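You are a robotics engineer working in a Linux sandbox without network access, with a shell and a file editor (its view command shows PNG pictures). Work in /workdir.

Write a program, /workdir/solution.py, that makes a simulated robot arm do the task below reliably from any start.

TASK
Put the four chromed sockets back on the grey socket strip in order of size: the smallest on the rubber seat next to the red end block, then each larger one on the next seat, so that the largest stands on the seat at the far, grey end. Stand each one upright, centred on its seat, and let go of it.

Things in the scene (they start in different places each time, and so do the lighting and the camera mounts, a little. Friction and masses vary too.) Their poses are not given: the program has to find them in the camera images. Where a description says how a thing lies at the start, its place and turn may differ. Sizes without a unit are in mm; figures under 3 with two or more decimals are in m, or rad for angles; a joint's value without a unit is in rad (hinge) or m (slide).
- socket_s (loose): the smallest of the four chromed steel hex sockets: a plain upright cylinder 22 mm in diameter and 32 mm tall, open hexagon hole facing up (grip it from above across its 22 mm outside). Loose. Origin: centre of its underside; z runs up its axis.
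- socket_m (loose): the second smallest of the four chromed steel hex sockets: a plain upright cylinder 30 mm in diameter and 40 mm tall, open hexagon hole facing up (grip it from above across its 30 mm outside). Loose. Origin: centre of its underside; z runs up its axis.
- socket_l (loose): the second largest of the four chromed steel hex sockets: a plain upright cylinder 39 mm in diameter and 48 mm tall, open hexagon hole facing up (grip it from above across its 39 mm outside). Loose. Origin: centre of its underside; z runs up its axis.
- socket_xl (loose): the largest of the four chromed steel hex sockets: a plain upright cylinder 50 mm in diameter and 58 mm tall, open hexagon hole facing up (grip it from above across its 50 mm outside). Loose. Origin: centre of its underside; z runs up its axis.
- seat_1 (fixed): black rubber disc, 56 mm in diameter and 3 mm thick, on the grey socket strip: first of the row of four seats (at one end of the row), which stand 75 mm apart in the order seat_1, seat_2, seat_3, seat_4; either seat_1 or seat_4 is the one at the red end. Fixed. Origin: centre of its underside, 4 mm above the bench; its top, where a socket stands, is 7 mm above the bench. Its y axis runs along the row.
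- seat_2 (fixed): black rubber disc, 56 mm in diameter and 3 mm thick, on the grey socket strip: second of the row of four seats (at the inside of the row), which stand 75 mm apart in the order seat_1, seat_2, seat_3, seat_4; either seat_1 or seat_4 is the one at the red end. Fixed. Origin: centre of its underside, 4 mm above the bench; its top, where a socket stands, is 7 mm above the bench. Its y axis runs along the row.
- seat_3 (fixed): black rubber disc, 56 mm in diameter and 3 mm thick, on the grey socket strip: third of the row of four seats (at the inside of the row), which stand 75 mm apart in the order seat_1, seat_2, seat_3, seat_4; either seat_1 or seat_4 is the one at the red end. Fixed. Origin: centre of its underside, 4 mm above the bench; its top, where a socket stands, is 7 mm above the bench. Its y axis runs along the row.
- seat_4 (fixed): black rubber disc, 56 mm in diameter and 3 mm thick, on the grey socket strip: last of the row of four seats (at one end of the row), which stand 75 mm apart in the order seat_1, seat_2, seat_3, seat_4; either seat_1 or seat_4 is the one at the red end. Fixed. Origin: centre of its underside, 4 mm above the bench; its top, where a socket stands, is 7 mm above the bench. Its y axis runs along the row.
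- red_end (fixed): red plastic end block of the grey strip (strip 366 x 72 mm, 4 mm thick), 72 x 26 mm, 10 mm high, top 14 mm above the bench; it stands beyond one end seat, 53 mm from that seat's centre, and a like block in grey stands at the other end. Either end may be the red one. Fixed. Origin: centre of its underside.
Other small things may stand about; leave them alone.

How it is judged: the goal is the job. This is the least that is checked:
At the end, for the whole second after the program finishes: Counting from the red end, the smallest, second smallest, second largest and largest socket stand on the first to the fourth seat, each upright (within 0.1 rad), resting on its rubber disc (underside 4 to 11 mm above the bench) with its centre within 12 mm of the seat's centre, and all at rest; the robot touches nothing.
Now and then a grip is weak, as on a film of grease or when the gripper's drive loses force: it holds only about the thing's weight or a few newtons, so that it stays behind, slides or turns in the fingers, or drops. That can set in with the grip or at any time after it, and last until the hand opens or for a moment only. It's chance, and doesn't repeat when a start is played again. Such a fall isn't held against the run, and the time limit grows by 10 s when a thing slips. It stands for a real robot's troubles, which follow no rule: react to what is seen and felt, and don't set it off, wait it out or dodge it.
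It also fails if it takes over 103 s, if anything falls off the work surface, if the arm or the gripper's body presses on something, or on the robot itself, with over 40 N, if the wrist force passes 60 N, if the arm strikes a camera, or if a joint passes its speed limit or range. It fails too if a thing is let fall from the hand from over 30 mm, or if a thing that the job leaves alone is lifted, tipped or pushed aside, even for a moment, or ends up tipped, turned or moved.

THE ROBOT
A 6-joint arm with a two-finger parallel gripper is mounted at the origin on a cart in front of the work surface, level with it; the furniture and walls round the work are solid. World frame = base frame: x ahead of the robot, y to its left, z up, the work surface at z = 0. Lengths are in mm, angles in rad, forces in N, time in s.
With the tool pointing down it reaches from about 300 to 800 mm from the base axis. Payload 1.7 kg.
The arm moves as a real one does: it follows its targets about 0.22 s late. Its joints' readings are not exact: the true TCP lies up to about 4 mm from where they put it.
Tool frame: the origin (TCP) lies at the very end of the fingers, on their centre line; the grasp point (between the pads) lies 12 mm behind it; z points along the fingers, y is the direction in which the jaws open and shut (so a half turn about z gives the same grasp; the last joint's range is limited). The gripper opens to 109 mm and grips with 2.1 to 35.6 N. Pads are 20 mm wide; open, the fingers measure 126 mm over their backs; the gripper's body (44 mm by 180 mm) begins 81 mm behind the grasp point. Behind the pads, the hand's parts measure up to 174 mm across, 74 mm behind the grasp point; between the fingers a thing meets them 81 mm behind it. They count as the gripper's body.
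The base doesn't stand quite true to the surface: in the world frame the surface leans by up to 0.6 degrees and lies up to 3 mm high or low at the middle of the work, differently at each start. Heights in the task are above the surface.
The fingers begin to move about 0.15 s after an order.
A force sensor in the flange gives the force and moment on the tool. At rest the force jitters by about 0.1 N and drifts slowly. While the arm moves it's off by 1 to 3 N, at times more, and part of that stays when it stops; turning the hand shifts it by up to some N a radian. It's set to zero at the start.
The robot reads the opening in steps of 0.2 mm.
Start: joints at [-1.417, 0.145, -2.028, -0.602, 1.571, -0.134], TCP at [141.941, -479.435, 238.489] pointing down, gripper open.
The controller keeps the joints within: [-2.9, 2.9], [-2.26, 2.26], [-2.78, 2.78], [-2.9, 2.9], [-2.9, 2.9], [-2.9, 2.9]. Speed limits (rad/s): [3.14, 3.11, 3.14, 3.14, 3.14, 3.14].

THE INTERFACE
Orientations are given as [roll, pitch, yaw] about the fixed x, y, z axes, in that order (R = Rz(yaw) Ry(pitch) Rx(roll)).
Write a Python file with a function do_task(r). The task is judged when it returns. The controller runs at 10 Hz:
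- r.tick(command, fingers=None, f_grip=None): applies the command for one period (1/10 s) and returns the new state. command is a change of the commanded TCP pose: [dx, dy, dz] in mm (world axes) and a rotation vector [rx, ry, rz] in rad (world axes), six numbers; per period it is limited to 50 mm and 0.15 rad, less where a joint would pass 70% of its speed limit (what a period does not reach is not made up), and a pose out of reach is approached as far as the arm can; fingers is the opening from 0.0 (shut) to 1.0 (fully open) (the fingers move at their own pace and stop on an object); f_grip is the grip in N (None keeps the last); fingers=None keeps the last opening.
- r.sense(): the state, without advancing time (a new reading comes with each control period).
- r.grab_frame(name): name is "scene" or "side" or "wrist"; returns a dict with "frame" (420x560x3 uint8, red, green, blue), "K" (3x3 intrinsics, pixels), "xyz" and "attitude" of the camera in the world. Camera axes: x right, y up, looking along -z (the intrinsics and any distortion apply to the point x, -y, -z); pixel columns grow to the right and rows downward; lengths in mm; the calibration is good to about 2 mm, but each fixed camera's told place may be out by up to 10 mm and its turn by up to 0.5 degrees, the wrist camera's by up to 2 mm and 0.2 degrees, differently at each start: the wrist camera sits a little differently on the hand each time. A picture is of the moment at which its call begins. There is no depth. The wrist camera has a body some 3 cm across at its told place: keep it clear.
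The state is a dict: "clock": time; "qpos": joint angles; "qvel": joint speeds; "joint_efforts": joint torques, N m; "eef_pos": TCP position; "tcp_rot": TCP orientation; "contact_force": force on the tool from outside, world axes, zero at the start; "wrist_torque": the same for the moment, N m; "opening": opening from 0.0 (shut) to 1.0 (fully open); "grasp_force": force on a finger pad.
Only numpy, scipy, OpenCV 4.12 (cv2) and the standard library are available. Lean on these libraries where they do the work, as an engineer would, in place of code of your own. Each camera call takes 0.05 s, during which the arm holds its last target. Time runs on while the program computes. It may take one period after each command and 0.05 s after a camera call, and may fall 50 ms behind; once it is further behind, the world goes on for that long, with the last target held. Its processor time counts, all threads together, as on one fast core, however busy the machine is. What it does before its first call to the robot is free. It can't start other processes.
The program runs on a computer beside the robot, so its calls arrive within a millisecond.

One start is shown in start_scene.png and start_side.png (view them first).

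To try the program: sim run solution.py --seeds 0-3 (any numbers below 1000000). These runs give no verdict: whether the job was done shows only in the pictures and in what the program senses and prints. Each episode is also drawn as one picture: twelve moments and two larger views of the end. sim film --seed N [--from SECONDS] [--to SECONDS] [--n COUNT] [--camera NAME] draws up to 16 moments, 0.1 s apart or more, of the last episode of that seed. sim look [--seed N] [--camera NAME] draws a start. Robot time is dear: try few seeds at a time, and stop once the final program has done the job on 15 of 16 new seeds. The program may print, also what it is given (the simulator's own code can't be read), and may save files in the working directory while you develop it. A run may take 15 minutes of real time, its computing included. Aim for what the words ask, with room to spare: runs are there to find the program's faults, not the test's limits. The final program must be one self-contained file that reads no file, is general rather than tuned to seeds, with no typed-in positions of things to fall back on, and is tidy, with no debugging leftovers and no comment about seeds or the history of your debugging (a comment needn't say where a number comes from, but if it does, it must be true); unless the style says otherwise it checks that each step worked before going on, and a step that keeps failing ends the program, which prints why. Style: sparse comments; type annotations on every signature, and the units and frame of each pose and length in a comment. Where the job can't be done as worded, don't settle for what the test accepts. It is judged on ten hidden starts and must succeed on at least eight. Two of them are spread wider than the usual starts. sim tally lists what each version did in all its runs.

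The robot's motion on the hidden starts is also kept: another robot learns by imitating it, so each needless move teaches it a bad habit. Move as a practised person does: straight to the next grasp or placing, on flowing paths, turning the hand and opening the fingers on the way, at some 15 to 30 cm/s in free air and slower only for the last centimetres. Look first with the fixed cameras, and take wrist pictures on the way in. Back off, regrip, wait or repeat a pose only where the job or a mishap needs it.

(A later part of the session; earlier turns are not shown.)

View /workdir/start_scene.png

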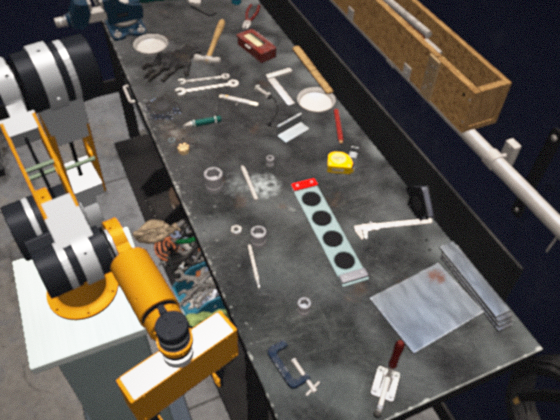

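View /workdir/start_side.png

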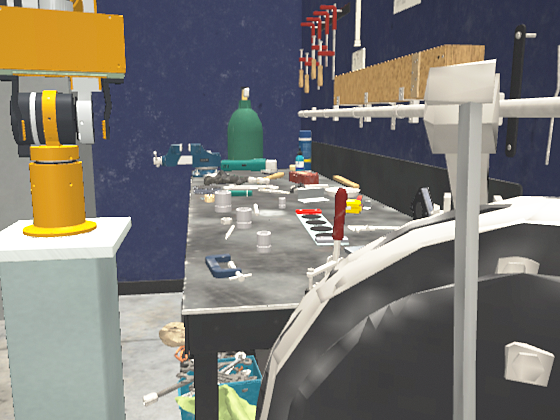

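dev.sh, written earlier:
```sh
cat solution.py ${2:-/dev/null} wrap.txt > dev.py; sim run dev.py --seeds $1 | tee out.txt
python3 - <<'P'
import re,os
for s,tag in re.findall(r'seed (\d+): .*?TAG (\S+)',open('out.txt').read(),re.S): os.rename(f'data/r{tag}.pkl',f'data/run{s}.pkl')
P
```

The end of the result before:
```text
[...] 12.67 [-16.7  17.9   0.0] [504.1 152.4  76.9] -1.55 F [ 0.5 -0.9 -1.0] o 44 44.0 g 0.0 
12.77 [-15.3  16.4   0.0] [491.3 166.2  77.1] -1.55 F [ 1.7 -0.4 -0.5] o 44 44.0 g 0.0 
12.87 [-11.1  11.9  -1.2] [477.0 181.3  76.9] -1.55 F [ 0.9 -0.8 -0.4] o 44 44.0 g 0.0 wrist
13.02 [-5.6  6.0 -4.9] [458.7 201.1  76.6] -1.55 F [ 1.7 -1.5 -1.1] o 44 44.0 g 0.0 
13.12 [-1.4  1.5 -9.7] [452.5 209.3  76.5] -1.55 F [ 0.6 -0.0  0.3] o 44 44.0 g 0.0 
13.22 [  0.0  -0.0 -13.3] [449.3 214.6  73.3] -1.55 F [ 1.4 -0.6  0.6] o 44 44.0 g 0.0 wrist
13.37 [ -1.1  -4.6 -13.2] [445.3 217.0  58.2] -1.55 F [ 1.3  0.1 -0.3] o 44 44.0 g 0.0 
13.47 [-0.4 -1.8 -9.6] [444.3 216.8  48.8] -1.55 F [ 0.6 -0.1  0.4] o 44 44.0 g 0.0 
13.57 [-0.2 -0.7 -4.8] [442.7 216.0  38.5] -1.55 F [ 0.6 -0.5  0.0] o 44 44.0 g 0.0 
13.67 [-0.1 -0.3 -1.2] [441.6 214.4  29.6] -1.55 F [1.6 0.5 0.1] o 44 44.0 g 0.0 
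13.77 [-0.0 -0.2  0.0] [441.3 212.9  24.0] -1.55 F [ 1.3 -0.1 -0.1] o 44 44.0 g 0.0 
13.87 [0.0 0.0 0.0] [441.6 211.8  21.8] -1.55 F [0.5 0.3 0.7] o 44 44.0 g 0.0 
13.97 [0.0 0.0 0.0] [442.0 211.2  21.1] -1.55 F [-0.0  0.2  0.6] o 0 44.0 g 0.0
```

View /workdir/pics/film_23_0.png

```bash
cd /workdir; bash dev.sh 1-6
```

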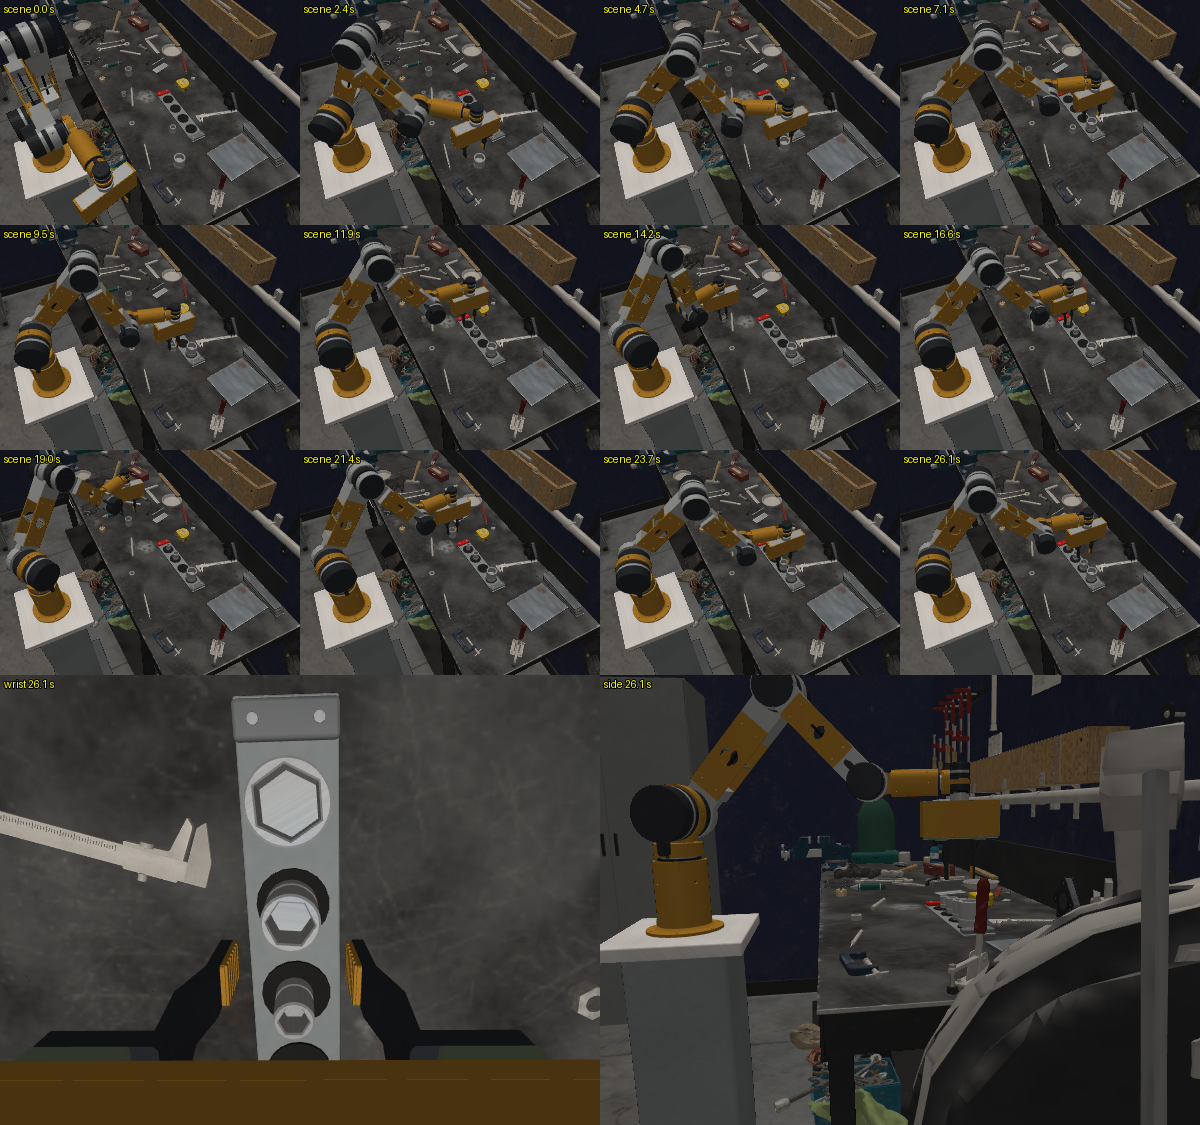

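```text
seed 1: ran (26.55 s, 0.25 s of it while the program computed)
  peaks (forces smoothed over 0.04 s; joint_speed as a share of its limit): {'wrist_N': 20.33, 'joint_speed': 0.27}
  printed:
    scene 2 [ 540. -369.] 0.91
    scene 3 [478. 203.] 0.89
    scene 0 [458.  -3.] 0.87
    scene 1 [ 507. -160.] 0.84
    grip socket_l 38.7 [ 0.4 -0.6  1.8]
    touch [ 0.3 -0.7 -1.2] 12.550533019140195
    grip socket_m 29.6 [-0.  -0.4  1.3]
    touch [ 0.6 -0.6 -2.5] 12.446138618983184
    grip socket_s 21.3 [-0.  -0.4  1.3]
    touch [ 0.4 -0.5 -2.8] 12.089737155506155
    grip socket_xl 49.8 [ 0.4 -0.4  1.6]
    touch [ 1.1 -0.8 -1.6] 14.195208646393388
    [-1.158e+00 -5.000e-03  2.000e-03  1.800e-02  1.900e-02 -2.800e-01
      2.306e+00  2.712e+00]
    TAG 124.009
seed 2: ran (27.65 s, 0.25 s of it while the program computed)
  peaks (forces smoothed over 0.04 s; joint_speed as a share of its limit): {'wrist_N': 33.31, 'joint_speed': 0.28}
  printed:
    scene 1 [ 482. -355.] 0.89
    scene 2 [498. 297.] 0.89
    scene 0 [ 457. -260.] 0.86
    scene 3 [380. 227.] 0.85
    grip socket_m 29.6 [ 0.3 -0.7  1.5]
    touch [ 0.4 -0.8  2.1] 13.692119569423163
    grip socket_xl 49.8 [ 0.4 -0.   1.6]
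    touch [ 0.6 -0.4 -1. ] 17.503766473170888
    grip socket_s 21.3 [ 0.4 -0.7  1.7]
    touch [ 1.2 -0.4 -1.6] 14.449153047807602
    grip socket_l 38.7 [ 0.2 -0.4  1.4]
    touch [ 1.1 -0.3 -1.7] 21.860310329101615
    [-2.4510e+00 -3.0000e-03  7.0000e-03  1.5000e-02  7.9000e-02 -4.7600e-01
     -4.2680e+00  1.1755e+01]
    TAG 88.530
seed 3: ran (28.71 s, 0.26 s of it while the program computed)
  peaks (forces smoothed over 0.04 s; joint_speed as a share of its limit): {'wrist_N': 19.98, 'joint_speed': 0.2}
  printed:
    scene 3 [ 567. -319.] 0.87
    scene 2 [ 449. -286.] 0.86
    scene 1 [465. 341.] 0.78
    scene 0 [457. 171.] 0.76
    grip socket_l 38.7 [ 0.4 -0.5  1.5]
    touch [ 0.5 -0.8  0.8] 11.396534292800805
    grip socket_s 21.3 [ 0.3 -0.5  1.4]
    touch [ 0.4 -0.5 -1.3] 6.868079447206399
    grip socket_xl 49.8 [ 0.2 -0.4  1.5]
    touch [ 1.3 -0.6 -1.6] 17.5391225086699
    grip socket_m 29.6 [ 0.5 -0.2  1.8]
    touch [ 0.8 -0.5 -0.7] 8.157891370778511
    [-1.888e+00  2.000e-03  3.000e-03  1.700e-02  3.900e-02 -2.480e-01
     -3.218e+00 -3.384e+00]
    TAG 89.892
seed 4: ran (11.85 s, 0.25 s of it while the program computed)
  peaks (forces smoothed over 0.04 s; joint_speed as a share of its limit): {'wrist_N': 12.06, 'joint_speed': 0.26}
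  printed:
    scene 3 [ 439. -281.] 0.9
    scene 2 [418. 273.] 0.89
    scene 1 [ 361. -209.] 0.81
    scene 0 [508. 118.] 0.66
    grip socket_xl 49.8 [ 0.3 -0.7  1.5]
    touch [ 0.2 -0.9  0.6] 8.27675617266205
    grip socket_l 38.7 [-0.1 -0.5  1.3]
    stopped: lost
    TAG 113.927
seed 5: ran (26.26 s, 0.36 s of it while the program computed)
  peaks (forces smoothed over 0.04 s; joint_speed as a share of its limit): {'wrist_N': 37.32, 'joint_speed': 0.26}
  printed:
    scene 2 [ 589. -384.] 0.83
    scene 0 [479. 171.] 0.81
    scene 1 [570. 299.] 0.79
    scene 3 [ 570. -254.] 0.76
    grip socket_l 38.7 [ 0.4 -0.8  1.7]
    touch [ 0.8 -0.9  1.2] 13.339453004547194
    grip socket_s 21.5 [ 0.3 -0.3  1.6]
    touch [ 0.1 -0.2 -1.7] 5.746522440312085
    grip socket_m 29.6 [ 0.5 -0.3  1.8]
    touch [ 0.8 -0.4 -1.7] 23.738195758328935
    grip socket_xl 49.8 [ 0.5 -0.7  1.8]
    touch [ 0.8 -0.9 -2. ] 25.4826466947257
    [-3.312e+00  1.000e-03  9.000e-03  1.600e-02  3.760e-01 -2.860e-01
     -5.674e+00 -4.630e-01]
    TAG 103.649
seed 6: ran (26.24 s, 0.34 s of it while the program computed)
  peaks (forces smoothed over 0.04 s; joint_speed as a share of its limit): {'wrist_N': 24.48, 'joint_speed': 0.27}
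  printed:
    scene 2 [ 532. -208.] 0.9
    scene 1 [ 630. -230.] 0.88
    scene 3 [532. 193.] 0.81
    scene 0 [531. 324.] 0.8
    grip socket_l 38.7 [ 0.4 -0.3  1.2]
    touch [-0.  -0.5 -0.1] 7.83645674099779
    grip socket_s 21.3 [0.4 0.1 1.2]
    touch [ 0.8  0.3 -2.5] 9.31228662588313
    grip socket_xl 49.8 [ 0.5 -0.   1.2]
    touch [ 1.1 -0.4 -2. ] 18.232031877749
    grip socket_m 29.6 [ 0.4 -0.2  1.4]
    touch [ 0.7 -0.1 -2.5] 12.820816011048237
    [ 1.850e+00 -4.000e-03  3.000e-03  1.800e-02  3.660e-01 -3.140e-01
      4.327e+00  1.670e+01]
    TAG 123.500
seed 1 drawn, picture: /workdir/pics/film_29_1.png
seed 2 drawn, picture: /workdir/pics/film_29_2.png
seed 3 drawn, picture: /workdir/pics/film_29_3.png
seed 4 drawn, picture: /workdir/pics/film_29_4.png
seed 5 drawn, picture: /workdir/pics/film_29_5.png
seed 6 drawn, picture: /workdir/pics/film_29_6.png
6 run
```

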